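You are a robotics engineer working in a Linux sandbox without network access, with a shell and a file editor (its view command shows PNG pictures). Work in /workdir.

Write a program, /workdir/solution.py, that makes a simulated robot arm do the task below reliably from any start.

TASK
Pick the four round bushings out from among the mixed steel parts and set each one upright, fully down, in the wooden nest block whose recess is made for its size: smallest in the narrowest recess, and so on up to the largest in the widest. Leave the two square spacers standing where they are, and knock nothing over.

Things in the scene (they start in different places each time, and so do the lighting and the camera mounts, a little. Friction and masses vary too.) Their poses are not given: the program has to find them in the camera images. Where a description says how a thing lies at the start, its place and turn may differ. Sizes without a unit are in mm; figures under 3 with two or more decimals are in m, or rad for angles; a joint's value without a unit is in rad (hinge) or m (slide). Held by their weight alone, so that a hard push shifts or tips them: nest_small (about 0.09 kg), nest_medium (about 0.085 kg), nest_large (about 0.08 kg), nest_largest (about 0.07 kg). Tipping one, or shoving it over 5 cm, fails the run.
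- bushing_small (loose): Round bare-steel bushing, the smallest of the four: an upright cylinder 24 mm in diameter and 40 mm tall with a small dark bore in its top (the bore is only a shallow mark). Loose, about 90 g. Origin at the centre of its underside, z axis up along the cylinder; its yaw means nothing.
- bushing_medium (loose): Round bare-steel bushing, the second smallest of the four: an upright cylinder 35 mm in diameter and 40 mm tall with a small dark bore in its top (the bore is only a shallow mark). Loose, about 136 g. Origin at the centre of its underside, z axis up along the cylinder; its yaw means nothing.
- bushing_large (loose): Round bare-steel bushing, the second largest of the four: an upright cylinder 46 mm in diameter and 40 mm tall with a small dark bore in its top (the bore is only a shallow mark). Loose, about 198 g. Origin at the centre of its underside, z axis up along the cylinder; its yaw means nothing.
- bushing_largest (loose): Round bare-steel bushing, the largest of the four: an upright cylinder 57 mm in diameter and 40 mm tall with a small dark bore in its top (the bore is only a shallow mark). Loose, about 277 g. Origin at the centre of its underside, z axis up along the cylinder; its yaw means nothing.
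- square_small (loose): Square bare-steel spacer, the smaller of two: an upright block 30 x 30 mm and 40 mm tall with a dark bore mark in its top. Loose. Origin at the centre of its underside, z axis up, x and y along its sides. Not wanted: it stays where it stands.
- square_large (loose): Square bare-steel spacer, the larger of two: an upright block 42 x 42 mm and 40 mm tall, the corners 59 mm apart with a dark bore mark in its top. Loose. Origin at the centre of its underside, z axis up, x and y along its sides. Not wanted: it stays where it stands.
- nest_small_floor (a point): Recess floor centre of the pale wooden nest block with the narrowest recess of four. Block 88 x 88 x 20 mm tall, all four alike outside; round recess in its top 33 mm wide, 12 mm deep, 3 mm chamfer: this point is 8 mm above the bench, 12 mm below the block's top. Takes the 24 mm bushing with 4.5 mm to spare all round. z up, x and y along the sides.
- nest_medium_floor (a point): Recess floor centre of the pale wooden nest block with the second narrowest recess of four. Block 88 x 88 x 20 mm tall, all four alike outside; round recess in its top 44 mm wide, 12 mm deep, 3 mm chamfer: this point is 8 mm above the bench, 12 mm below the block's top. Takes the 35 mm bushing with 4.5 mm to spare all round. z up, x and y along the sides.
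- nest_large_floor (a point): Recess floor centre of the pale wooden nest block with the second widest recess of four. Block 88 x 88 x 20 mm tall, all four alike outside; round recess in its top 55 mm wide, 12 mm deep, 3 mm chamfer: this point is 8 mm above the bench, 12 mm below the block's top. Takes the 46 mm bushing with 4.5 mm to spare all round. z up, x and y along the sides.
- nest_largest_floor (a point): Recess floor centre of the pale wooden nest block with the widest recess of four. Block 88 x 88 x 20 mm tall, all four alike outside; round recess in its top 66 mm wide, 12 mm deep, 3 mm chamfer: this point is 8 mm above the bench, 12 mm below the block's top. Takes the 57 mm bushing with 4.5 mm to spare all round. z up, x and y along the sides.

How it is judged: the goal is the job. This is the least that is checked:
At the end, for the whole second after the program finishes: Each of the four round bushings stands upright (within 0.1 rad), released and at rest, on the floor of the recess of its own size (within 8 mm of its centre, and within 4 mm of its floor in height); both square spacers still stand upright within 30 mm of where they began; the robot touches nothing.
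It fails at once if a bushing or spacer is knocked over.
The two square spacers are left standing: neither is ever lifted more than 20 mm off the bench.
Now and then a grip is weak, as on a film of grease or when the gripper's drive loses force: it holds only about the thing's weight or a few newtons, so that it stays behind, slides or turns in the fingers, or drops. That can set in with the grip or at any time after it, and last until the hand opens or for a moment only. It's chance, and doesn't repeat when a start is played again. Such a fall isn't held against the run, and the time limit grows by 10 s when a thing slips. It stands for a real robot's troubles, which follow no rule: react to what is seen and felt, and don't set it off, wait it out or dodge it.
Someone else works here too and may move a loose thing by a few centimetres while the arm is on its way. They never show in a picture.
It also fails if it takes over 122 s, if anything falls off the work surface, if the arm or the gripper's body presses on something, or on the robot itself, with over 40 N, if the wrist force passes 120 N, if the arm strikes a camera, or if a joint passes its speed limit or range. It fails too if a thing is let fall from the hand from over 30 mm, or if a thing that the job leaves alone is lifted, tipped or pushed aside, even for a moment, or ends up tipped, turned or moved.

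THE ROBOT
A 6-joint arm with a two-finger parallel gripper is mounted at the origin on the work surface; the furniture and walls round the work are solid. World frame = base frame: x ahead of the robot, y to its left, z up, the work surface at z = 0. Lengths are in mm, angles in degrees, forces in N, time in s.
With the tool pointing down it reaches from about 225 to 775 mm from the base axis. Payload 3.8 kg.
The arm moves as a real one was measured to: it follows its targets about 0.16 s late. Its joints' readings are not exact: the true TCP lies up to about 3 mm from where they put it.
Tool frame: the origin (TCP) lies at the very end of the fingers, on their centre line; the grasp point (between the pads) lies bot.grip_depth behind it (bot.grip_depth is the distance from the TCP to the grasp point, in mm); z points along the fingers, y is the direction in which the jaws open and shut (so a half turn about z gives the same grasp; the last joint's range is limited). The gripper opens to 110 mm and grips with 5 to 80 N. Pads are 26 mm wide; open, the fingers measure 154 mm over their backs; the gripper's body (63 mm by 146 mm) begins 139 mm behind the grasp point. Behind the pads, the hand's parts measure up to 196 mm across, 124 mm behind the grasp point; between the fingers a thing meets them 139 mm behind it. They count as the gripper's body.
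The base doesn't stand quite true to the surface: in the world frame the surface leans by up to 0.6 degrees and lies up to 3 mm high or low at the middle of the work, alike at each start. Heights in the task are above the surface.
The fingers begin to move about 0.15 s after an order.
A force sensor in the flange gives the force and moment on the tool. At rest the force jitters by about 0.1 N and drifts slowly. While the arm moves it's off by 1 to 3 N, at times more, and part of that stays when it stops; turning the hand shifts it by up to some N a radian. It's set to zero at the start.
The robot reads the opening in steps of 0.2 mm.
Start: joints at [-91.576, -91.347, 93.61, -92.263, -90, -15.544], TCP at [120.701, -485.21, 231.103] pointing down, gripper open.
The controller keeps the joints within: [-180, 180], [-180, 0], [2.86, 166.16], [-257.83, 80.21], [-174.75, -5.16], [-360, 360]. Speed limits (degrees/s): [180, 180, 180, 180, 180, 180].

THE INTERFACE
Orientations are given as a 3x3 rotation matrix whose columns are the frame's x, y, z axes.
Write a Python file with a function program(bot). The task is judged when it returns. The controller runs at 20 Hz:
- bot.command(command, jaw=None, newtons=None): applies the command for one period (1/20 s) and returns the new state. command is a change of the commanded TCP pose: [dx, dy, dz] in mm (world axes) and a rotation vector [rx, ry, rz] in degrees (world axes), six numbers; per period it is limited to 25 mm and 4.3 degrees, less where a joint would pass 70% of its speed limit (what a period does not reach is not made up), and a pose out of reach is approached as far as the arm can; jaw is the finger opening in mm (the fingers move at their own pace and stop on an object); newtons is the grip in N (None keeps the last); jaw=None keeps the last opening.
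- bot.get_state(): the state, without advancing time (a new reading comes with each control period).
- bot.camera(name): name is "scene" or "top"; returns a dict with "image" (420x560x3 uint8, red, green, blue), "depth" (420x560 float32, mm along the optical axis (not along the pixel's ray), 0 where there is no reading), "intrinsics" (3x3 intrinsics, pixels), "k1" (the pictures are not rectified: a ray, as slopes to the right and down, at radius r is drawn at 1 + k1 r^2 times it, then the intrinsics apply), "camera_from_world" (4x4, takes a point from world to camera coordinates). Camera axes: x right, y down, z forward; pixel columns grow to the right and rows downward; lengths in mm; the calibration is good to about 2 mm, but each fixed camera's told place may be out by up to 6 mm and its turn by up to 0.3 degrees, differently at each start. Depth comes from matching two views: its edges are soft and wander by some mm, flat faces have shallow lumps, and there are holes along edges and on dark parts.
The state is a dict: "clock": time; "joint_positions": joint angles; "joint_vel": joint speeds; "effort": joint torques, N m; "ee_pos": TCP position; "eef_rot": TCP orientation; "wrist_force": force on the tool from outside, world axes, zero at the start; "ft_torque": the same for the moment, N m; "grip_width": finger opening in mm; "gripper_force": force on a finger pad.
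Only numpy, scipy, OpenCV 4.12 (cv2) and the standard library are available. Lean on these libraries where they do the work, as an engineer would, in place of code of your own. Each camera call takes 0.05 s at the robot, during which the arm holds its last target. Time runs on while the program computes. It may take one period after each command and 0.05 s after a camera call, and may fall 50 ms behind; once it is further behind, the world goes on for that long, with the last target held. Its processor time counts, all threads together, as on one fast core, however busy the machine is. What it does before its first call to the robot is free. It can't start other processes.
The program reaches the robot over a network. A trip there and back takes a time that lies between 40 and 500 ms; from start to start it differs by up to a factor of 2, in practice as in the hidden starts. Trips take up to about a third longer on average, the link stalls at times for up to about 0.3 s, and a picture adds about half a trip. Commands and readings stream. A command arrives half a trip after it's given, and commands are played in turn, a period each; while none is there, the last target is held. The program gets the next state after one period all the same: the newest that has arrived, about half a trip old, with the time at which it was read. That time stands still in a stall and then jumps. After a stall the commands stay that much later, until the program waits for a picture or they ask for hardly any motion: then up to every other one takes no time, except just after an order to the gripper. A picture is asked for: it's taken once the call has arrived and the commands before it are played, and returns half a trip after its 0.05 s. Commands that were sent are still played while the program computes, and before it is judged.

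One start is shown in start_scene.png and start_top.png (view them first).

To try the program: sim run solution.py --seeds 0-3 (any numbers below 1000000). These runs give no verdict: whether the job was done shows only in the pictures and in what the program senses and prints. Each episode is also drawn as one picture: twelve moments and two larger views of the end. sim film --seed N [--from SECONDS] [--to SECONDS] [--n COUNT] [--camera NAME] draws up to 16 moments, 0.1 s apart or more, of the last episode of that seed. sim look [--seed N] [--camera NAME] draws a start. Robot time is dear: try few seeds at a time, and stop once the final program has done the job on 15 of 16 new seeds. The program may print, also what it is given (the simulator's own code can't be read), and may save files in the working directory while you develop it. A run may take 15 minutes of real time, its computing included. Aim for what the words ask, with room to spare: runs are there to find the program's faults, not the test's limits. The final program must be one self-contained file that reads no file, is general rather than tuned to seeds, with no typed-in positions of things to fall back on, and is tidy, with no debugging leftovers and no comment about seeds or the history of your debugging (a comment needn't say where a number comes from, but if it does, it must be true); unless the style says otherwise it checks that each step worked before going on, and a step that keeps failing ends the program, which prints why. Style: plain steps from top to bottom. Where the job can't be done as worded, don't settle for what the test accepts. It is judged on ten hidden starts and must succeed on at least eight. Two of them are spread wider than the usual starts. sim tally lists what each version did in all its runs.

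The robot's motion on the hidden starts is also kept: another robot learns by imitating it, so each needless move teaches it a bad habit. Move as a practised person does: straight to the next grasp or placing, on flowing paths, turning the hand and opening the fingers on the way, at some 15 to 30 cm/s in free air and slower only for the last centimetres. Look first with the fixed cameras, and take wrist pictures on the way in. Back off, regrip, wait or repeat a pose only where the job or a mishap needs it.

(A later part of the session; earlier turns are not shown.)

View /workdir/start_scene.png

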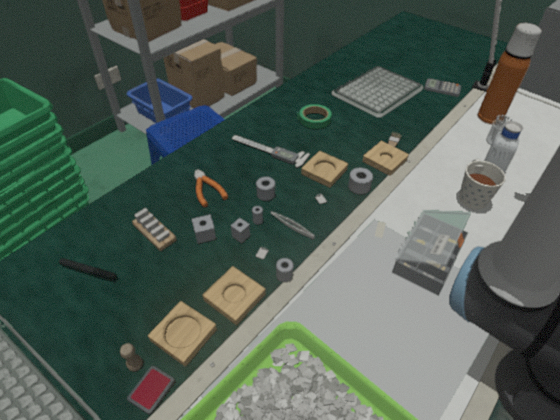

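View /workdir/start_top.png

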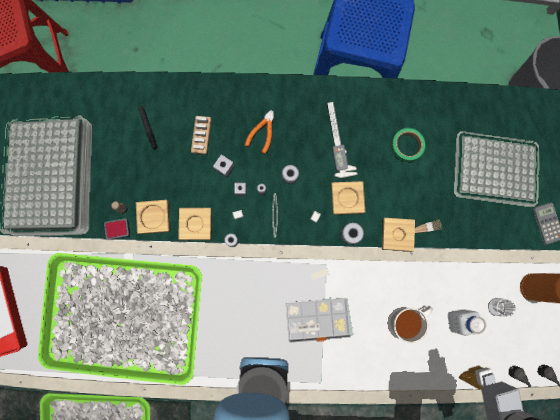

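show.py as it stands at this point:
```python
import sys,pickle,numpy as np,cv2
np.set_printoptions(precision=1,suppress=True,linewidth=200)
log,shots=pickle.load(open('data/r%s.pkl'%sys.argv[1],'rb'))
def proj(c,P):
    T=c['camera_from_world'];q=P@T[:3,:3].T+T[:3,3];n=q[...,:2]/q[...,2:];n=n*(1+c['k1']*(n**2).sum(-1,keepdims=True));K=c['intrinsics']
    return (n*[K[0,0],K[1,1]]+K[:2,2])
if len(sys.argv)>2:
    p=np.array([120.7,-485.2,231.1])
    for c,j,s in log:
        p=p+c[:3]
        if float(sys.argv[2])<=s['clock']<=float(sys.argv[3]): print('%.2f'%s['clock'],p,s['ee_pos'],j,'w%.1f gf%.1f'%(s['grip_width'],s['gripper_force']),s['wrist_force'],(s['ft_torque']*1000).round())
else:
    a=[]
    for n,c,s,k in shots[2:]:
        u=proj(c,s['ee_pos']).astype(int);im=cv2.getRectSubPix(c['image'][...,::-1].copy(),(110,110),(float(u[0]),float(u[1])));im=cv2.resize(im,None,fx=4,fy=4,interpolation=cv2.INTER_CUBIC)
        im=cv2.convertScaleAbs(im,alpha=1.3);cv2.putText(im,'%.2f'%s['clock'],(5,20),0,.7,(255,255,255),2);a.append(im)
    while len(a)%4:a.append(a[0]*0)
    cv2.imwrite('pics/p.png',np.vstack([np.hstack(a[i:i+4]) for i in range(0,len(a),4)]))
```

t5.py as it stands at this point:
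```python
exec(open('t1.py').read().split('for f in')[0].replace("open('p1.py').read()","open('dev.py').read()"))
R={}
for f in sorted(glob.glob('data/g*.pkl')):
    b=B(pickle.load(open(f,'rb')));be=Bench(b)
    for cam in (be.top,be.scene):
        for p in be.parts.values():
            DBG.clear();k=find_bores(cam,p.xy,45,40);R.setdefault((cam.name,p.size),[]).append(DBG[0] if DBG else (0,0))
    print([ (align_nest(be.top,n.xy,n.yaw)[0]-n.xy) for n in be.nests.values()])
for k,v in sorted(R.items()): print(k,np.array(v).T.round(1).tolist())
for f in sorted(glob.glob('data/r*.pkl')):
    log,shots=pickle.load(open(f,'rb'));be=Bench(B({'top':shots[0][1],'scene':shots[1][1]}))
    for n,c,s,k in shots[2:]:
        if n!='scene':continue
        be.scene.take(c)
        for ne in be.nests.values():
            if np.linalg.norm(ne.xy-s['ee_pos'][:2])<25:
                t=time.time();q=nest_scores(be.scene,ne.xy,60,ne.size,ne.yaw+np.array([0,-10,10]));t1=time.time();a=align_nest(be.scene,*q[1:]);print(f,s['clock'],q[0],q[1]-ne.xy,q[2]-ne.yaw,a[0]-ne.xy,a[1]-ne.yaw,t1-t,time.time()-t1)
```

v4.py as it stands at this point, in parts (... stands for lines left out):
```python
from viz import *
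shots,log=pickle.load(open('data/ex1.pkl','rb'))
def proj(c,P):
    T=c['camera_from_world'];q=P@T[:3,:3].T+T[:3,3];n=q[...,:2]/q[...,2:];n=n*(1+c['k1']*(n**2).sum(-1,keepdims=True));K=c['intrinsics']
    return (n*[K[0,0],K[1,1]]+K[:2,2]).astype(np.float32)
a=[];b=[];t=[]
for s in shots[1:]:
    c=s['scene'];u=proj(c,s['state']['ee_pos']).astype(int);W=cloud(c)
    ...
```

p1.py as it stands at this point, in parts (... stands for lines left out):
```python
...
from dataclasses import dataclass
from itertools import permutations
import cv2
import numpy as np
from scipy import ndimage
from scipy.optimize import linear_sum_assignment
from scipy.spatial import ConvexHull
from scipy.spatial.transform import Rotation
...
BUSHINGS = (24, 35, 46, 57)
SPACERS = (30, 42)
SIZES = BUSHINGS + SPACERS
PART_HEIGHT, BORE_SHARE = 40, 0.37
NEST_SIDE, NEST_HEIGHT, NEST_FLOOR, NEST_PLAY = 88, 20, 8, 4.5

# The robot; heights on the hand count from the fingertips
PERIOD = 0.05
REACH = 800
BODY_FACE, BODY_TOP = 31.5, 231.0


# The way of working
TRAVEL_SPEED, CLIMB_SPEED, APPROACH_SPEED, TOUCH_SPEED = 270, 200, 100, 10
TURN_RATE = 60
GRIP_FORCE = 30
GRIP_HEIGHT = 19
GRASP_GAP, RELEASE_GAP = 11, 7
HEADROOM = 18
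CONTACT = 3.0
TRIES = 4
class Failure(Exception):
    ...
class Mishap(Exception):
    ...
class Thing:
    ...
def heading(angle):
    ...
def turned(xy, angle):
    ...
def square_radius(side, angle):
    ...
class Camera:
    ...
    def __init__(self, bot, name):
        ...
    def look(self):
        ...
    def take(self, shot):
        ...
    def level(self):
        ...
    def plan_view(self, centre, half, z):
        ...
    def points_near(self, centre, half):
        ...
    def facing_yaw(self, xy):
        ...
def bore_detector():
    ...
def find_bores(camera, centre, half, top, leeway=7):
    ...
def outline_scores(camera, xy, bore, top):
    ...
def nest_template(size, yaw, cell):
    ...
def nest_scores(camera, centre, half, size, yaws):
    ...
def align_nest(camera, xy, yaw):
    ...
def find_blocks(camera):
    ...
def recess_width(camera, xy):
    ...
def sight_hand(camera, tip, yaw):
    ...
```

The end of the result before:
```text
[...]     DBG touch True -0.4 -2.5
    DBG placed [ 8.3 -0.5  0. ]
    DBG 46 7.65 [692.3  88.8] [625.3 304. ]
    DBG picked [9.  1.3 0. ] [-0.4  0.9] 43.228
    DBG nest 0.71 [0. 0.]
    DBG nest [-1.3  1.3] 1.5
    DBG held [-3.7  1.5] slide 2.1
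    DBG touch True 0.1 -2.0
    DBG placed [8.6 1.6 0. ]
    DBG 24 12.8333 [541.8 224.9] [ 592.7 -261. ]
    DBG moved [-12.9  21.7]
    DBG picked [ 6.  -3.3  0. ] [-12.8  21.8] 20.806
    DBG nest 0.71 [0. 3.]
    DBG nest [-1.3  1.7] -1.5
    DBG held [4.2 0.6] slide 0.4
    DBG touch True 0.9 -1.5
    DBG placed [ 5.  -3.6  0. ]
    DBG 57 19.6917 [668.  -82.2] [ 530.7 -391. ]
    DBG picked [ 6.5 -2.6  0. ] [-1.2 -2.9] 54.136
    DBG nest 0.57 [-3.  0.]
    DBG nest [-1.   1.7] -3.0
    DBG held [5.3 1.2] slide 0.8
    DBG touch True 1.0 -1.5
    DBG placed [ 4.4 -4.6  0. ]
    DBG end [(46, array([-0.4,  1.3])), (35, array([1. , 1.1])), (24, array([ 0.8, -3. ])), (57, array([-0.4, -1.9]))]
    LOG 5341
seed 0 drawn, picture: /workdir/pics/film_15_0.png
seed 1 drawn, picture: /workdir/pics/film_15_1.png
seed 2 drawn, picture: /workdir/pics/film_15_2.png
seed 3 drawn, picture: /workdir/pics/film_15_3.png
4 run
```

```bash
cd /workdir; python3 show.py 5087; cp pics/p.png pics/q.png; python3 show.py 5850; python3 show.py 5850 3.8 5.2
```

View /workdir/pics/p.png

View /workdir/pics/q.png

```text
3.83 [ 502.6 -178.7   19. ] [ 502.5 -178.6   19.6] 31 w59.0 gf0.0 [-0.4 -0.1  0.1] [-14.  25.   1.]
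3.88 [ 502.6 -178.7   19. ] [ 502.5 -178.7   19.3] 31 w43.2 gf26.7 [-1.  -0.1  1.3] [-43. 215. -10.]
3.92 [ 502.6 -178.7   19. ] [ 502.5 -178.7   19.2] 31 w43.2 gf30.0 [-3.   1.1  4.9] [318. 855. -16.]
3.98 [ 502.6 -178.7   19.2] [ 502.5 -178.7   19.2] None w43.2 gf30.0 [-3.1  1.3  5.8] [385. 993. -22.]
4.03 [ 502.6 -178.7   20.1] [ 502.5 -178.7   19.2] None w43.2 gf30.0 [-3.4  1.4  5.9] [ 400. 1041.  -24.]
4.08 [ 502.6 -178.7   22.2] [ 502.5 -178.7   19.2] None w44.0 gf7.6 [-1.3  0.1  1. ] [-30. 281. -15.]
4.12 [ 502.6 -179.2   26. ] [ 502.5 -178.7   19.3] None w44.6 gf5.2 [-0.8 -0.3 -0.5] [-50. 133. -10.]
4.17 [ 502.7 -180.7   31. ] [ 502.4 -178.7   19.9] None w44.6 gf4.9 [-0.5  0.2 -0.9] [-6. 53. -6.]
4.22 [ 502.8 -184.1   36.7] [ 502.4 -178.7   21.3] None w44.6 gf4.9 [ 0.3  0.  -1.2] [ 52. -48.   4.]
4.28 [ 503.1 -190.    42.3] [ 502.4 -179.1   23.9] None w44.4 gf4.8 [ 0.4  1.  -1.4] [ 195. -195.   -0.]
4.33 [ 503.5 -198.5   46.8] [ 502.6 -180.2   27.6] None w44.2 gf4.8 [-0.2  1.7 -1.7] [ 302. -266.    1.]
4.38 [ 504.  -209.3   50.2] [ 502.8 -182.6   32. ] None w43.8 gf4.8 [ 0.   2.6 -0.9] [ 391. -234.   -3.]
4.42 [ 504.6 -221.7   52.5] [ 503.1 -186.8   36.9] None w43.0 gf4.8 [ 0.1  2.6 -0.7] [ 483. -233.   -0.]
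4.47 [ 505.2 -234.8   54.1] [ 503.6 -193.1   41.5] None w39.6 gf1.3 [3.2 4.  0.1] [ 615. -912.   -8.]
4.53 [ 505.2 -234.8   54.1] [ 504.1 -201.6   45.6] None w33.9 gf0.1 [0.1 2.2 0.1] [197. -22.  -6.]
4.58 [ 505.2 -234.8   54.1] [ 504.6 -211.6   48.8] None w32.1 gf0.0 [-0.2  0.4 -0.2] [-53. -17. -14.]
4.62 [ 505.2 -234.8   54.1] [ 505.  -221.    51.1] None w31.3 gf0.0 [ 0.3 -2.1  0.4] [-347.  -22.  -10.]
4.67 [ 505.2 -234.8   54.1] [ 505.2 -227.1   52.5] None w31.1 gf0.0 [-0.2 -1.1  0. ] [-247.   -2.   -9.]
4.72 [ 505.2 -234.8   54.1] [ 505.1 -230.7   53.2] None w31.1 gf0.0 [-0.2 -0.3 -0.2] [-153.   21.   -6.]
4.78 [ 505.2 -234.8   54.1] [ 505.1 -232.6   53.6] None w31.1 gf0.0 [-0.5 -0.5 -0.2] [-80.  17.  -5.]
4.83 [ 505.2 -234.8   54.1] [ 505.1 -233.7   53.8] None w30.9 gf0.0 [-0.4  0.3 -0.5] [-31.   9.  -7.]
4.88 [ 505.2 -234.8   54.1] [ 505.1 -234.2   53.9] None w30.9 gf0.0 [-0.4  0.2 -0.4] [-9. -2. -5.]
5.05 [ 505.2 -234.8   54.1] [ 505.2 -234.8   54.1] 66 w30.9 gf0.0 [-0.6  0.6 -0.3] [ 13.  11. -20.]
5.10 [ 505.2 -234.8   54.1] [ 505.2 -234.8   54.1] 66 w30.9 gf0.0 [-0.4  0.5 -0.5] [17.  7. -4.]
5.15 [ 505.2 -234.8   54.1] [ 505.2 -234.8   54.1] 66 w30.9 gf0.0 [-0.6  0.6 -0.5] [13. 10. -4.]
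5.20 [ 505.2 -234.8   54.1] [ 505.2 -234.8   54.1] 66 w30.9 gf0.0 [-0.6  0.6 -0.6] [15. 15. -5.]
```

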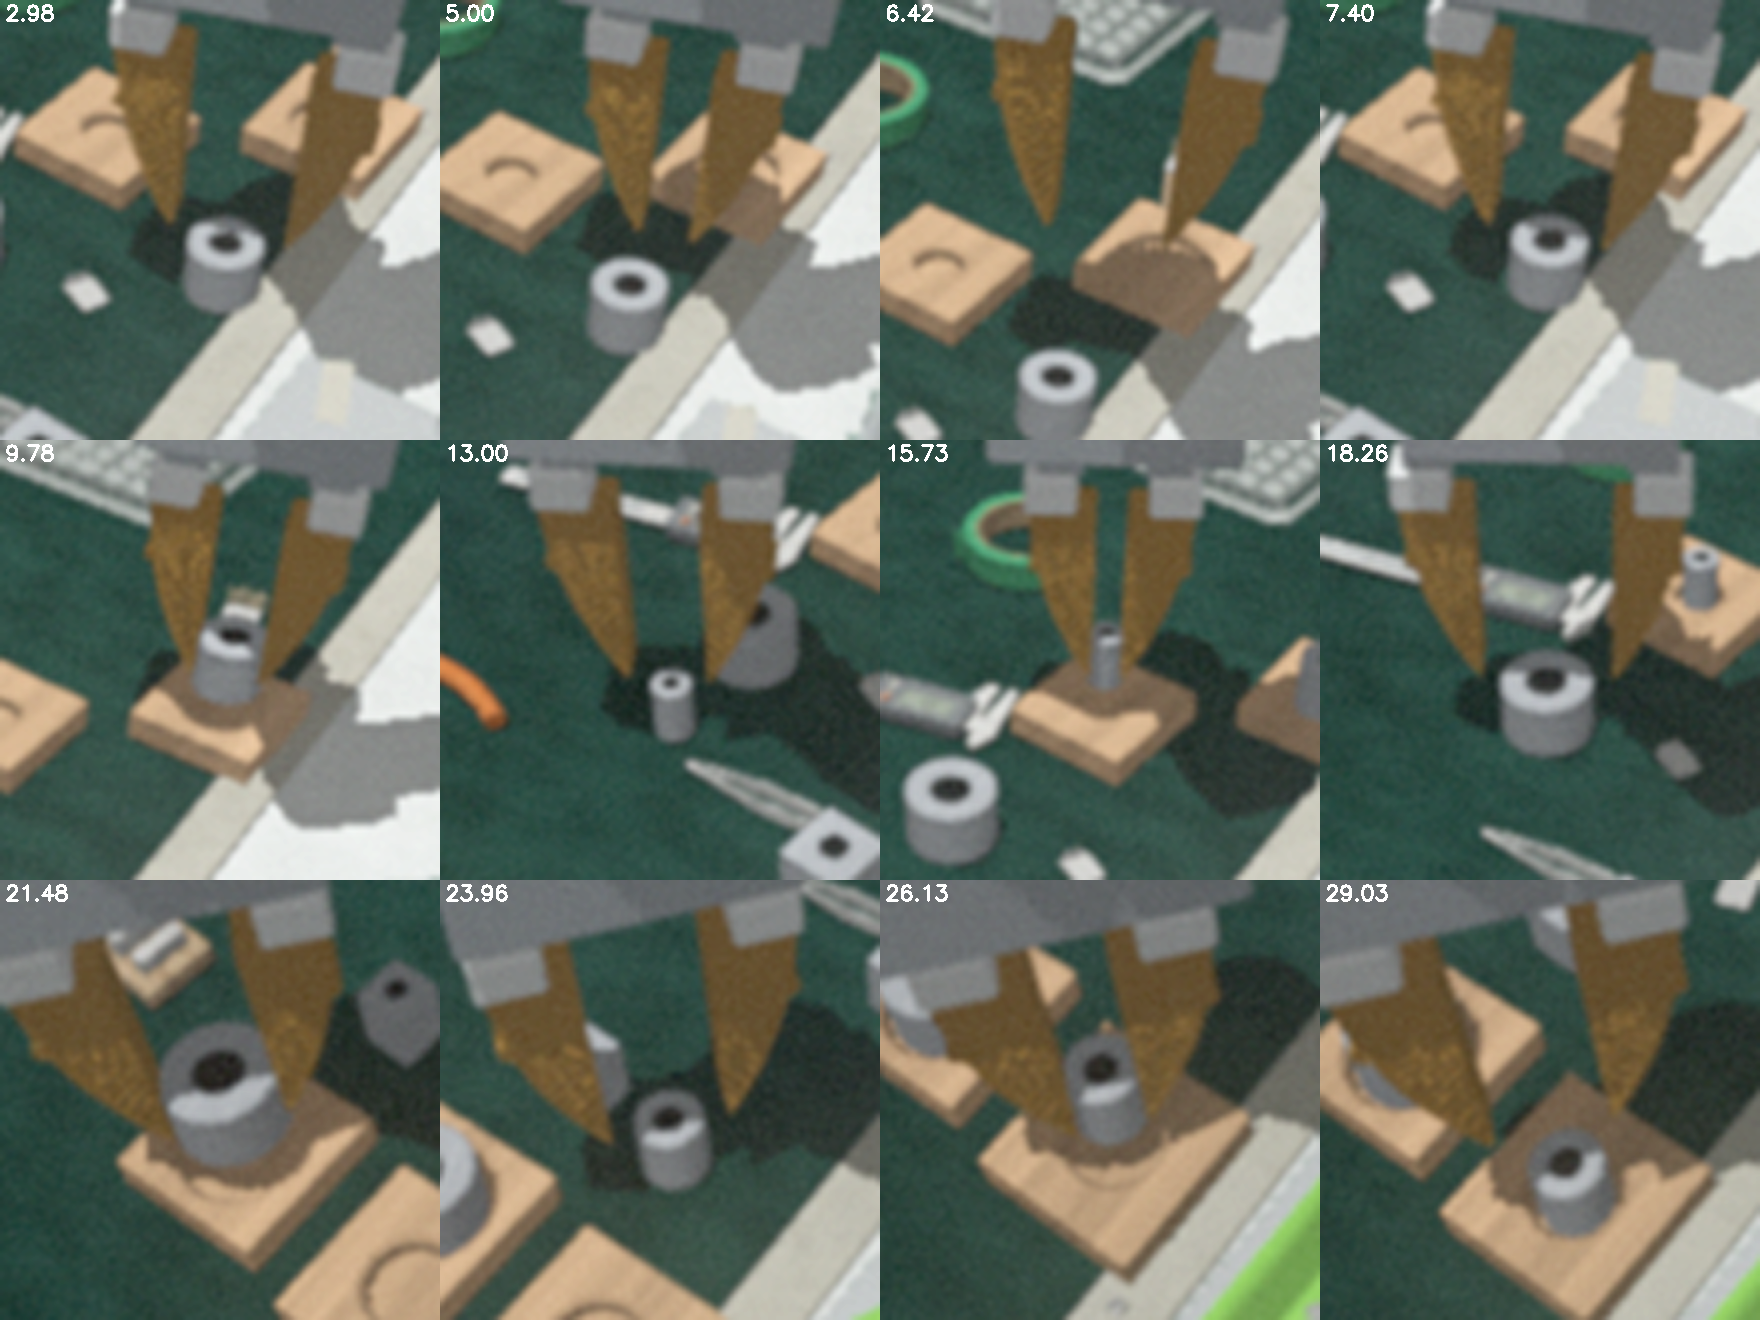

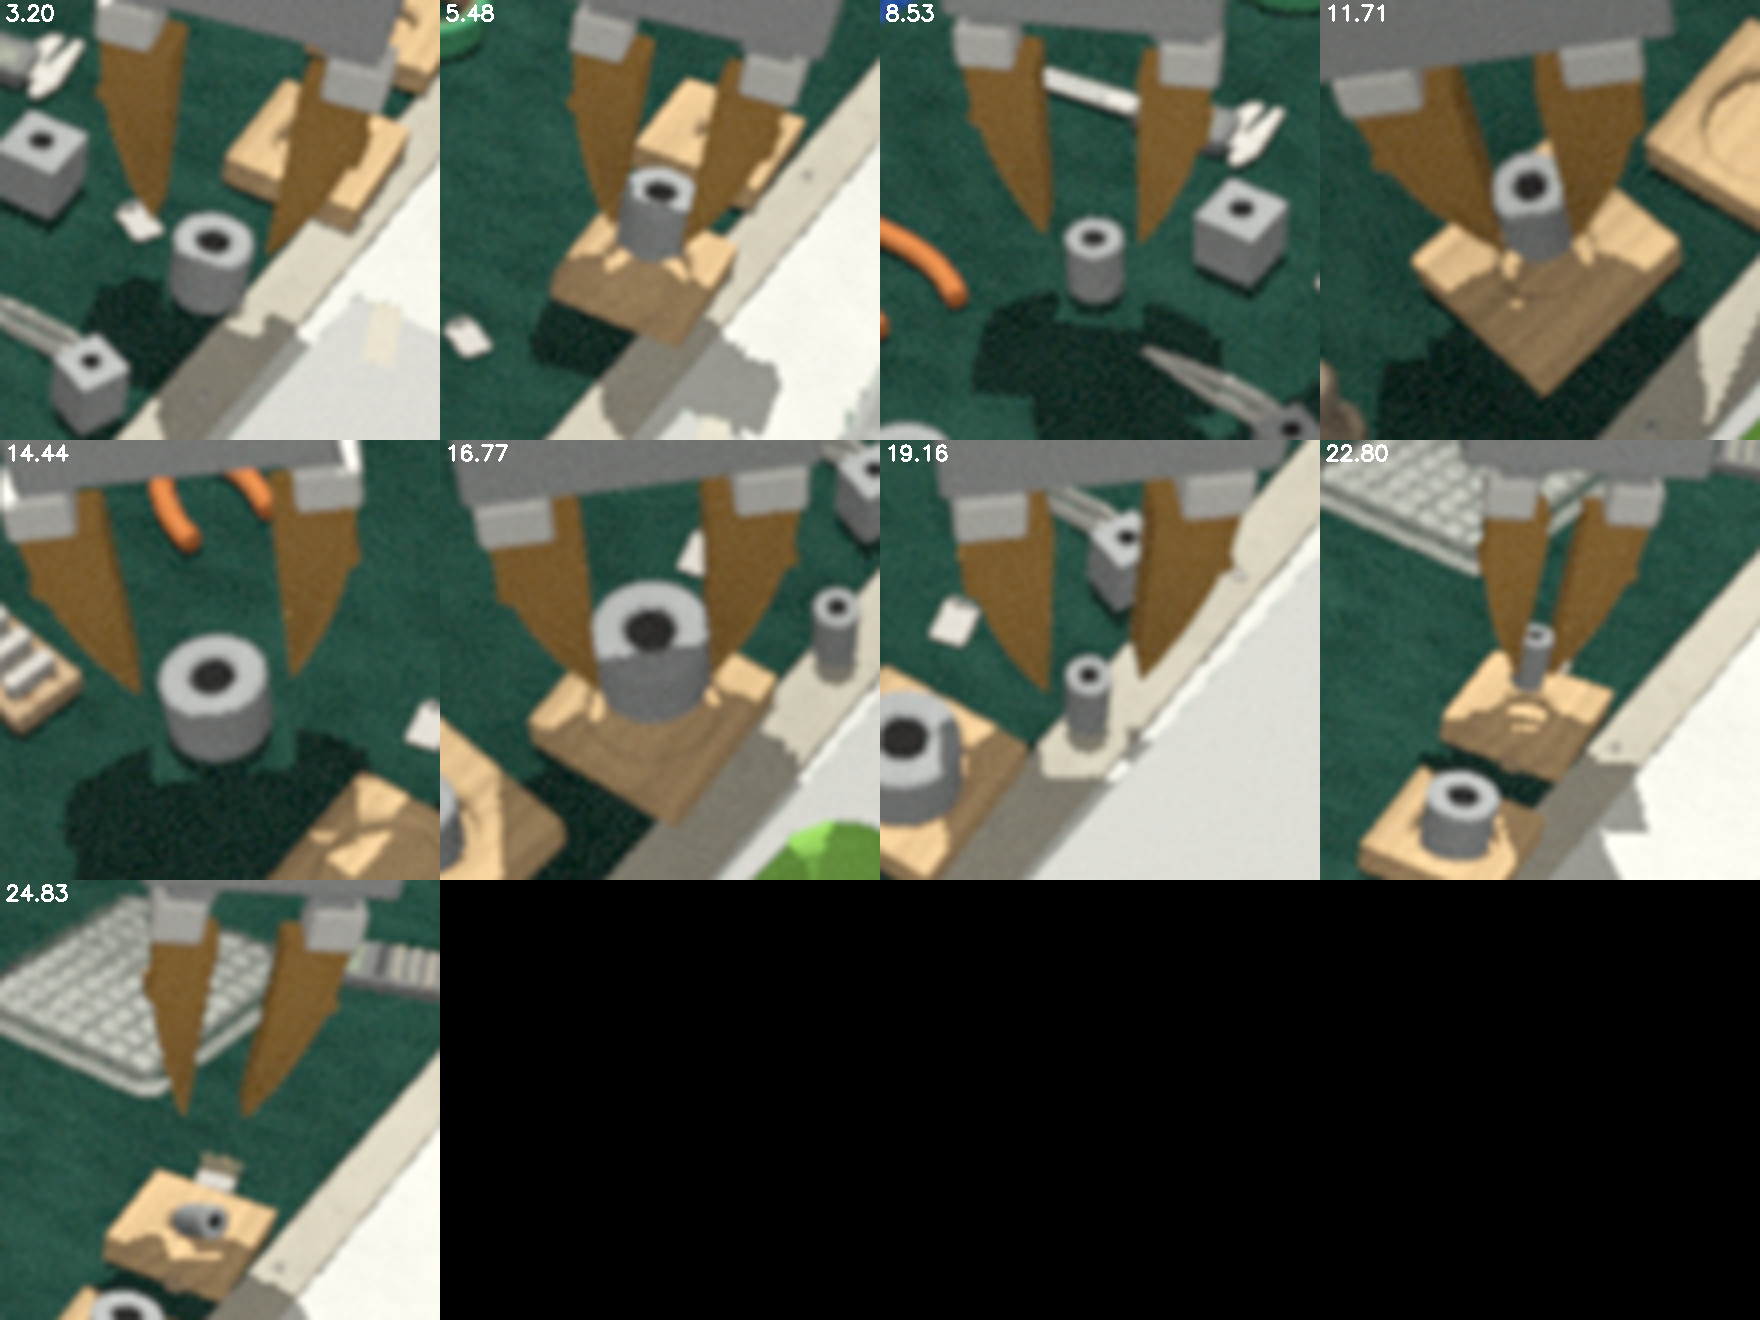

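```bash
cd /workdir; cat > t7.py <<'E'
exec(open('t1.py').read().split('for f in')[0])
def proj(cam,P):
    T=np.linalg.inv(cam.pose);q=P@T[:3,:3].T+T[:3,3];n=q[...,:2]/q[...,2:];n=n*(1+cam.distortion[0]*(n**2).sum(-1,keepdims=True));K=cam.intrinsics
    return (n*[K[0,0],K[1,1]]+K[:2,2]).astype(np.float32)
ims=[]
for f in sorted(glob.glob('data/r*.pkl')):
    log,shots=pickle.load(open(f,'rb'));cam=Camera(B({'scene':shots[1][1]}),'scene')
    for n,c,s,k in shots[2:]:
        yaw=np.degrees(np.arctan2(s['eef_rot'][1,1],s['eef_rot'][0,1]));p=s['ee_pos'].copy()
        if n!='scene' or abs(cam.facing_yaw(p[:2])-yaw)>9 or s['gripper_force']>1 or p[1]<-130:continue
        cam.take(c);p[:2]=sight_hand(cam,p,yaw)
        Y,Z=np.meshgrid(np.arange(-100,100,1/3),np.arange(250,-20,-1/3))
        P=np.dstack([p[:2]+Y[...,None]*heading(yaw)+np.where(Z>150,31.5,13)[...,None]*heading(yaw+90),p[2]+Z])
        im=cv2.convertScaleAbs(cv2.remap(c['image'],proj(cam,P),None,cv2.INTER_CUBIC)[...,::-1],alpha=1.6)
        w=s['grip_width']/2
        for z in range(0,250,20): cv2.line(im,(0,(250-z)*3),(600,(250-z)*3),(255,255,255) if z%100 else (0,255,255));cv2.putText(im,str(z),(0,(250-z)*3),0,.4,(255,255,255))
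        for y in (0,10,20,30,40):
            for g in(-1,1): x=int(300+3*g*(w+y));cv2.line(im,(x,330),(x,810),(255,255,0) if y else (0,0,255))
        ims.append(im);print(f,s['clock'],p,yaw-cam.facing_yaw(p[:2]),2*w)
cv2.imwrite('pics/p.png',np.vstack([np.hstack(ims[:3]),np.hstack(ims[-3:])]))
E
python3 t7.py
```

View /workdir/pics/p.png

```text
data/r5087.pkl 14.4417 [668.24 152.55  58.01] -5.886394591874961 78.982
data/r5341.pkl 14.1167 [540.62 222.58  58.28] 3.3084517744036077 46.056
data/r5341.pkl 14.85 [528.29 243.52  58.01] 3.357515150218674 46.056
data/r5341.pkl 21.2833 [669.17 -81.74  58.02] -0.07101116120921347 78.982
data/r5850.pkl 18.2583 [ 650.51 -119.46   58.1 ] -5.890292628937427 78.982
data/r5850.pkl 23.9583 [551.56 168.86  58.37] 3.0704221841167296 56.964
data/r5850.pkl 29.0333 [515.58 277.47 106.66] -6.544086004956206 49.086
data/r6429.pkl 10.075 [645.95  14.2   57.98] 6.2870370153914195 78.982
data/r6429.pkl 16.5 [702.79 -54.14  57.97] -6.294077236573727 68.074
```

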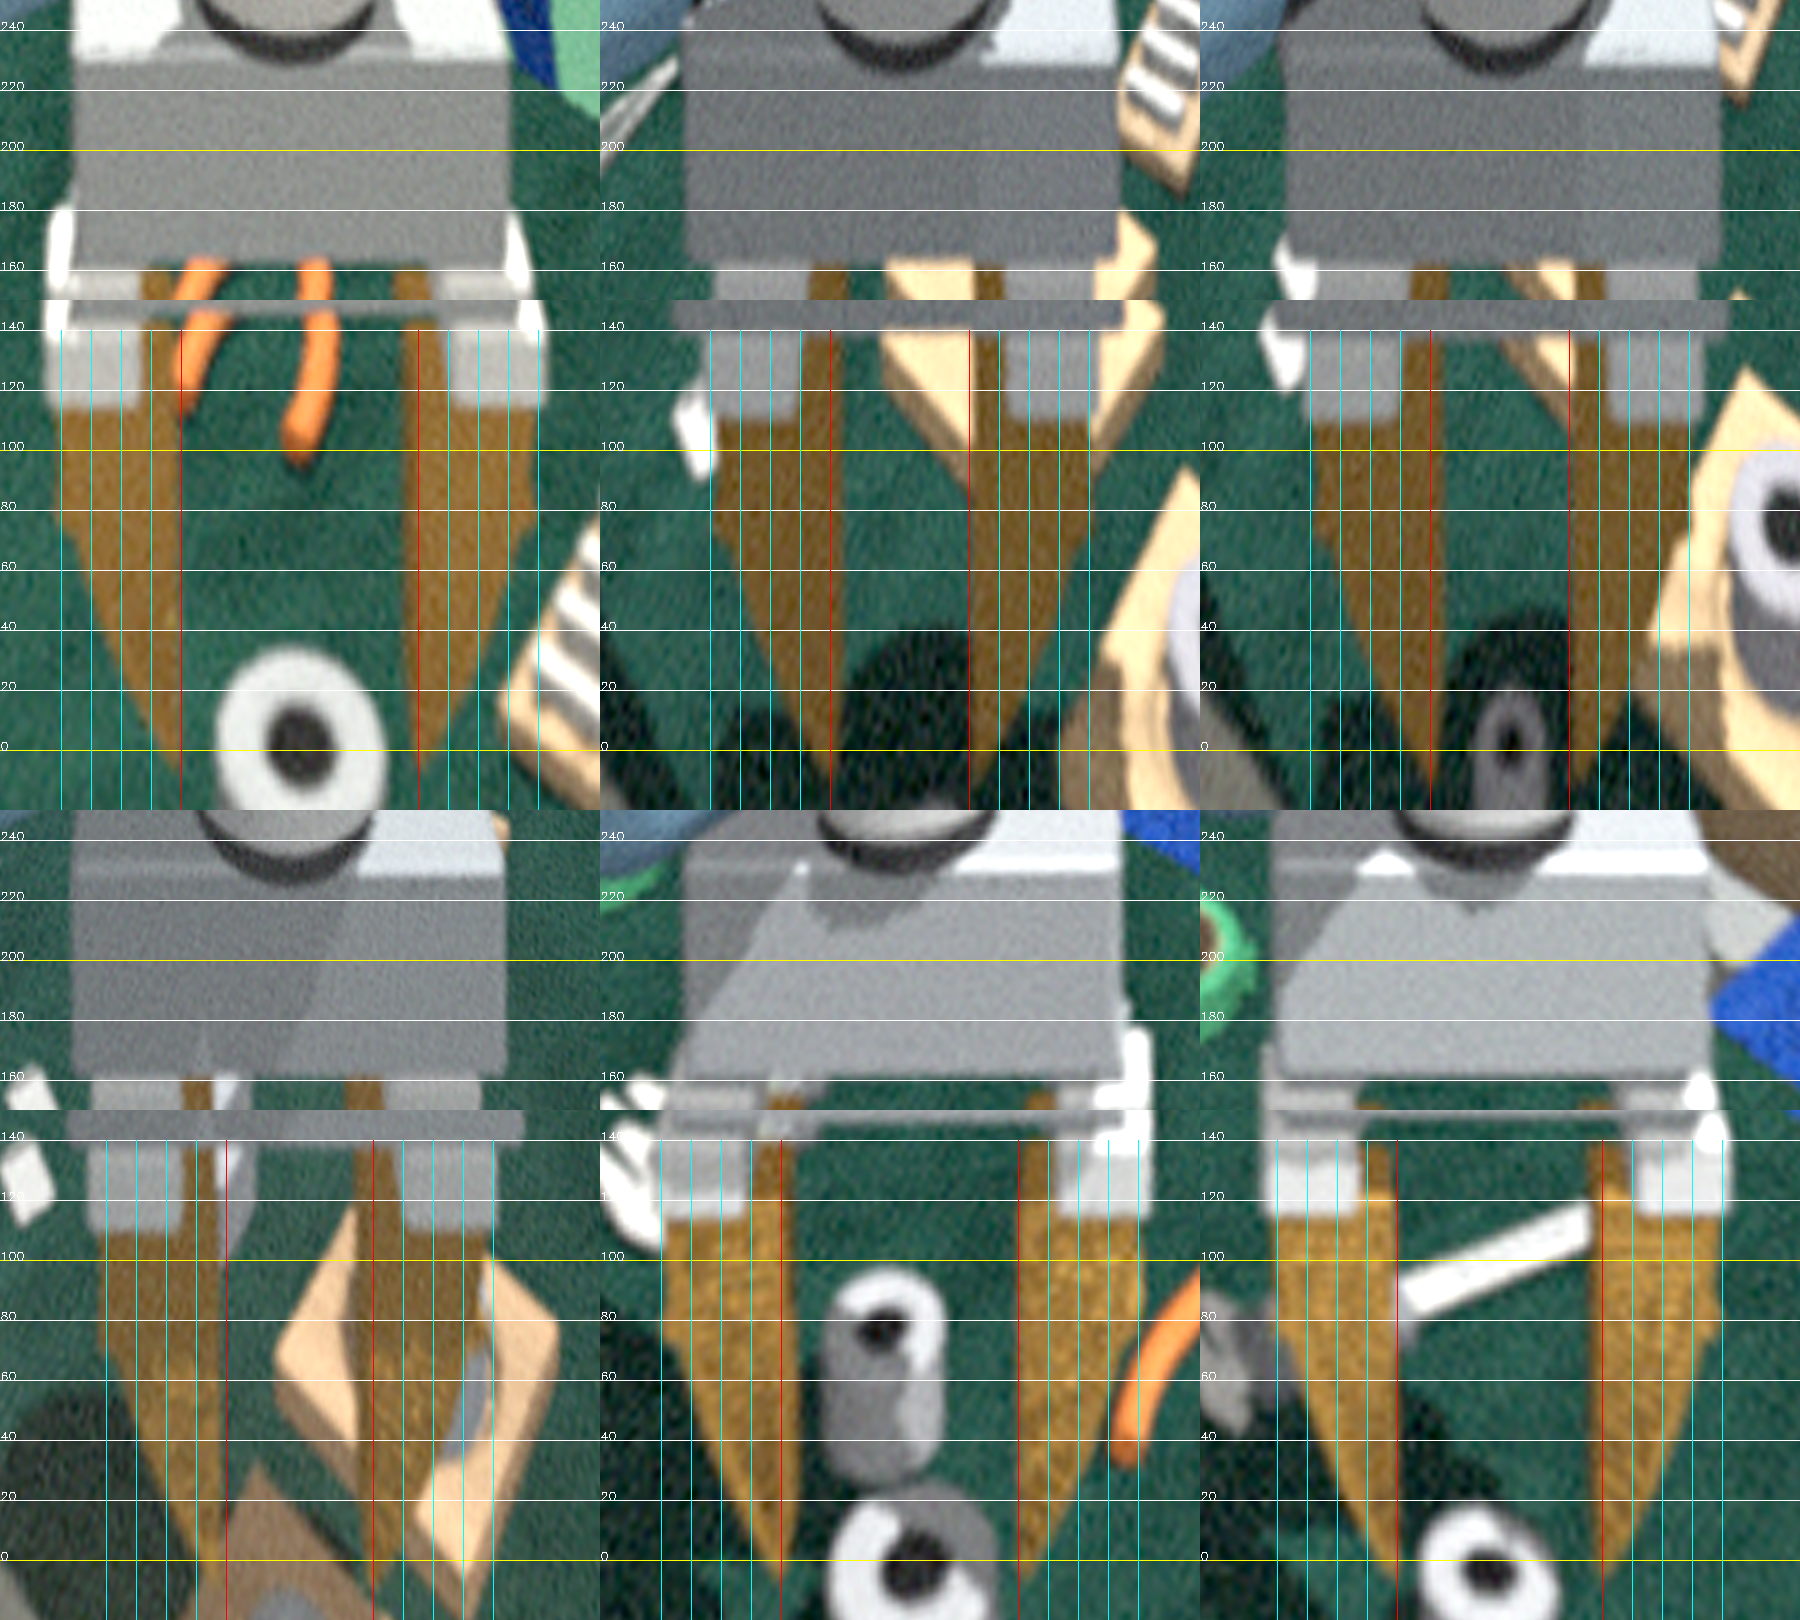

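```bash
cd /workdir; cat > t8.py <<'E'
exec(open('t7.py').read().split('ims=[]')[0])
shots,log=pickle.load(open('data/ex1.pkl','rb'));cam=Camera(B(shots[0]),'scene');ims=[]
for i in (3,):
    s=shots[i];cam.take(s['scene']);p=s['pos']+[-4,-1,0];yaw=s['yaw']
    for off in (-73,-50):
        Y,Z=np.meshgrid(np.arange(-60,60,1/4),np.arange(250,-20,-1/4))
        P=np.dstack([p[:2]+Y[...,None]*heading(yaw+90)+off*heading(yaw),p[2]+Z])
        im=cv2.convertScaleAbs(cv2.remap(cam.image,proj(cam,P),None,cv2.INTER_CUBIC)[...,::-1],alpha=1.6)
        for y in range(-40,41,10): cv2.line(im,(240+4*y,0),(240+4*y,1080),(255,255,0) if y else (0,0,255))
        for z in range(0,250,20): cv2.putText(im,'- %d'%z,(0,(250-z)*4+4),0,.4,(255,255,255))
        ims.append(im)
cv2.imwrite('pics/p.png',np.hstack(ims))
E
python3 t8.py
```

View /workdir/pics/p.png

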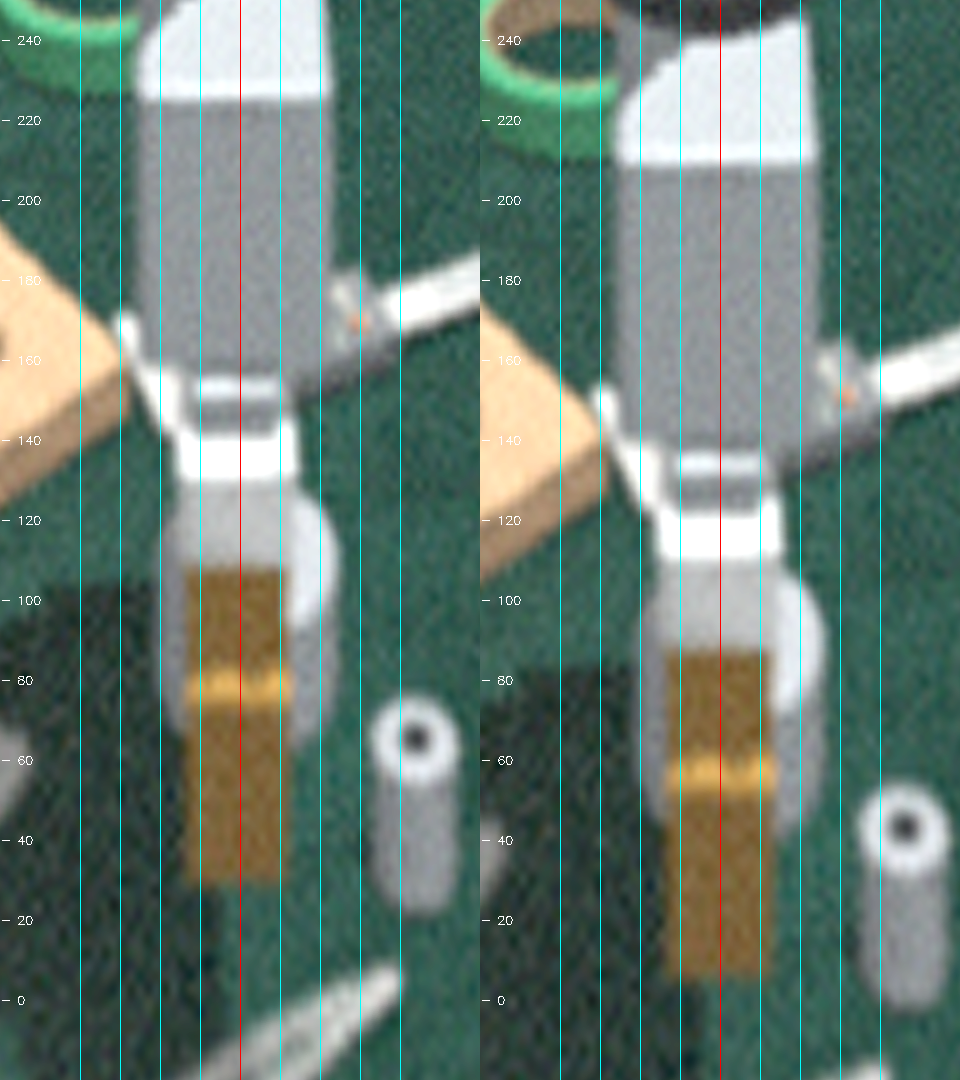

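```bash
cd /workdir; sed -i 's/BODY_FACE, BODY_TOP = 31.5, 231.0/BODY_FACE, BODY_TOP = 24.0, 231.0/' p1.py; cat > t9.py <<'E'
exec(open('t7.py').read().split('ims=[]')[0])
PROF=[(0,0),(5,0),(14,20),(23,40),(31,60),(38,80),(38,112),(0,112)]
def colour_hand(cam,tip,yaw,w,prof=PROF,show=None):
    half,slack=150,8;z0=tip[2]+60;eye=cam.pose[:3,3]
    colour,_=cam.plan_view(tip[:2],half+slack,z0)
    shade=cv2.GaussianBlur(np.log(colour+20),(0,0),1)
    edges=np.hypot(cv2.Sobel(shade,-1,1,0),cv2.Sobel(shade,-1,0,1)).sum(axis=2)**.7
    out=np.zeros((2*half+1,)*2,np.uint8)
    for g in(-1,1):
        P=np.array([[*(tip[:2]+g*(w/2+y)*heading(yaw)+x*heading(yaw+90)),tip[2]+z] for y,z in prof for x in(-13,13)])
        q=(eye+(P-eye)*((z0-eye[2])/(P[:,2:]-eye[2])))[:,:2]-tip[:2]
        cv2.polylines(out,[cv2.convexHull(np.rint(16*(q+half)).astype(np.int32))],True,255,1,cv2.LINE_AA,shift=4)
    fit=cv2.matchTemplate(edges,np.float32(out/out.sum()),cv2.TM_CCORR)
    _,sc,_,spot=cv2.minMaxLoc(cv2.resize(fit,None,fx=3,fy=3,interpolation=cv2.INTER_CUBIC))
    d=(np.array(spot)-1)/3-slack
    if show is not None:
        im=colour[slack:-slack,slack:-slack,::-1].astype(np.uint8).copy();im[out>128]=(0,0,255);show.append(cv2.resize(im,None,fx=1.5,fy=1.5))
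    return tip[:2]+d
if __name__=='__main__':
  show=[]
  for f in sorted(glob.glob('data/r*.pkl')):
    log,shots=pickle.load(open(f,'rb'));cam=Camera(B({'scene':shots[1][1]}),'scene');print(f)
    for n,c,s,k in shots[2:]:
        yaw=np.degrees(np.arctan2(s['eef_rot'][1,1],s['eef_rot'][0,1]));p=s['ee_pos'].copy()
        cam.take(c);p[:2]=sight_hand(cam,p,yaw);p[:2]=sight_hand(cam,p,yaw);ch=colour_hand(cam,p,yaw,s['grip_width'],show=show)
        b=find_bores(cam,p[:2],50,p[2]+21,leeway=15) if s['gripper_force']>5 else []
        print('  ',s['ee_pos'],'%.0f'%(yaw-cam.facing_yaw(p[:2])),'depth',p[:2]-s['ee_pos'][:2],'colour',ch-s['ee_pos'][:2],'c-d',turned(ch-p[:2],yaw),[('bore-d',turned(x-p[:2],yaw),'bore-c',turned(x-ch,yaw)) for x,_ in b])
  cv2.imwrite('pics/p.png',np.vstack([np.hstack(show[i:i+4]) for i in (0,4,9)]))
E
python3 t9.py | sed 's/array//g'
```

View /workdir/pics/p.png

```text
data/r5087.pkl
   [ 509.49 -111.31   58.26] -12 depth [4.4  0.51] colour [ 4.07 -2.15] c-d [-0.96 -2.51] []
   [ 507.92 -241.28   56.78] -9 depth [6.65 2.16] colour [ 5.98 -1.18] c-d [-1.39 -3.1 ] [('bore-d', ([-1.35, -6.83]), 'bore-c', ([ 0.04, -3.73]))]
   [691.61 -44.75  57.97] -12 depth [5.49 2.63] colour [ 4.82 -0.71] c-d [-2.2  -2.59] []
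   [558.54 303.79  56.98] -12 depth [4.83 3.6 ] colour [ 4.17 -0.07] c-d [-3.14 -2.01] [('bore-d', ([-2.86, -7.37]), 'bore-c', ([ 0.28, -5.36]))]
   [659.77 152.58  58.01] -6 depth [2.63 4.83] colour [4.96 1.5 ] c-d [-0.76 -4.  ] []
   [522.42 180.72  56.81] 3 depth [3.6  1.82] colour [ 6.26 -0.51] c-d [ 0.12 -3.54] [('bore-d', ([ 0.55, -4.62]), 'bore-c', ([ 0.43, -1.08]))]
   [473.88  95.68  58.24] 12 depth [1.37 0.56] colour [ 7.04 -1.1 ] c-d [ 2.85 -5.18] []
   [ 535.23 -388.67   57.09] 12 depth [1.18 2.39] colour [4.85 1.06] c-d [ 2.4  -3.08] []
   [ 537.06 -390.59  119.68] 12 depth [1.47 0.98] colour [ 5.81 -3.35] c-d [ 1.37 -5.97] []
data/r5341.pkl
   [581.18 -71.03  58.18] -12 depth [2.88 2.88] colour [ 4.22 -1.78] c-d [-0.5  -4.83] []
   [663.57 186.52  57.09] -12 depth [2.03 3.84] colour [ 4.7  -0.83] c-d [-1.29 -5.22] [('bore-d', ([-1.48, -8.47]), 'bore-c', ([-0.19, -3.25]))]
   [683.85  89.86  58.12] -21 depth [2.95 6.53] colour [3.29 3.2 ] c-d [-1.32 -3.08] []
   [616.29 302.12  56.93] -12 depth [1.65 4.86] colour [3.98 0.53] c-d [-2.03 -4.48] [('bore-d', ([-2.42, -6.56]), 'bore-c', ([-0.39, -2.08]))]
   [533.95 223.89  58.28] 3 depth [0.93 3.63] colour [3.27 2.97] c-d [ 0.84 -2.28] []
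   [522.39 246.98  58.01] 3 depth [0.07 1.32] colour [1.74 0.99] c-d [ 0.69 -1.55] []
   [ 586.5  -256.95   56.86] 12 depth [1.38 3.1 ] colour [ 5.05 -0.23] c-d [ 0.73 -4.9 ] [('bore-d', ([ 2.76, -7.71]), 'bore-c', ([ 2.03, -2.81]))]
   [662.74 -79.16  58.02] -0 depth [1.86 3.28] colour [ 4.2  -0.38] c-d [-0.47 -4.32] []
   [ 524.2  -387.62   56.78] 12 depth [1.14 2.18] colour [ 5.47 -0.48] c-d [ 2.24 -4.57] [('bore-d', ([ 4.14, -7.33]), 'bore-c', ([ 1.9 , -2.76]))]
   [ 521.53 -388.8   107.86] 12 depth [0.58 1.62] colour [ 5.25 -2.04] c-d [ 1.99 -5.59] []
data/r5850.pkl
   [ 502.34 -183.65   58.35] -9 depth [-7.5   1.98] colour [-5.84 -3.68] c-d [ 0.11 -5.91] []
   [ 505.16 -234.72   54.08] -8 depth [-6.53  3.16] colour [-5.86  0.83] c-d [ 0.04 -2.43] []
   [ 505.2  -234.87  123.92] -8 depth [-5.35  2.61] colour [-6.02 -0.05] c-d [-1.33 -2.4 ] []
   [ 503.41 -180.98   58.59] -9 depth [-5.03  2.65] colour [-4.37 -3.69] c-d [-1.03 -6.28] []
   [ 507.77 -344.67   56.74] -6 depth [-6.29  4.65] colour [-6.62  3.32] c-d [-0.65 -1.21] [('bore-d', ([ 0.12, -6.94]), 'bore-c', ([ 0.77, -5.73]))]
   [657.48 -39.68  58.01] -12 depth [-5.81  2.28] colour [-6.14 -1.05] c-d [-1.89 -2.77] []
   [ 629.67 -257.92   56.99] 0 depth [-6.52  4.1 ] colour [-4.85  0.76] c-d [-0.22 -3.72] []
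   [ 652.73 -115.31   58.1 ] -6 depth [-6.85  1.89] colour [-5.18 -1.44] c-d [-0.27 -3.72] []
   [634.1  264.79  56.99] -12 depth [-5.61  2.87] colour [-4.94 -0.8 ] c-d [-2.36 -2.88] [('bore-d', ([-2.4 , -6.91]), 'bore-c', ([-0.03, -4.03]))]
   [552.47 170.8   58.37] 3 depth [-6.54  3.02] colour [-3.54  1.69] c-d [ 0.87 -3.17] []
   [515.23 274.77  56.85] -6 depth [-5.48  1.05] colour [-6.15  0.39] c-d [-0.94  0.07] [('bore-d', ([-1.  , -6.24]), 'bore-c', ([-0.06, -6.3 ]))]
   [515.35 278.3  106.66] -7 depth [-6.11  3.3 ] colour [-5.45 -0.03] c-d [-2.09 -2.68] []
data/r6429.pkl
   [511.1    5.25  58.14] -12 depth [-0.53  7.29] colour [-0.87  4.62] c-d [-1.27 -2.37] []
   [504.08 320.98  57.02] -13 depth [-0.75  8.53] colour [-1.09  4.2 ] c-d [-3.49 -2.59] [('bore-d', ([-2.43, -8.16]), 'bore-c', ([ 1.06, -5.58]))]
   [643.34  11.27  57.98] 6 depth [-2.68  8.31] colour [-2.01  8.65] c-d [ 0.69 -0.29] []
   [ 531.46 -239.27   56.79] 12 depth [-2.33  6.28] colour [-0.66  9.61] c-d [3.34 1.65] [('bore-d', ([ 3.89, -2.94]), 'bore-c', ([ 0.55, -4.59]))]
   [699.25 -55.95  57.97] -6 depth [-1.52  7.42] colour [-0.86  6.09] c-d [-0.26 -1.47] []
   [637.38 329.95  56.95] -13 depth [-2.04  9.23] colour [0.96 5.23] c-d [-1.78 -4.67] [('bore-d', ([-1.89, -6.91]), 'bore-c', ([-0.11, -2.24]))]
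   [595.33 244.53  58.2 ] -24 depth [ 0.75 11.11] colour [0.08 7.78] c-d [-2.46 -2.34] []
   [608.33 234.88  57.98] -12 depth [-2.48  9.68] colour [-1.82  7.35] c-d [-1.24 -2.09] []
   [ 611.64 -368.67   56.83] 12 depth [-1.35  7.1 ] colour [-0.68  7.77] c-d [0.94 0.11] [('bore-d', ([ 2.37, -6.16]), 'bore-c', ([ 1.43, -6.27]))]
   [ 611.42 -366.37  108.12] 12 depth [-2.78  5.45] colour [1.89 1.78] c-d [ 1.38 -5.77] []
```

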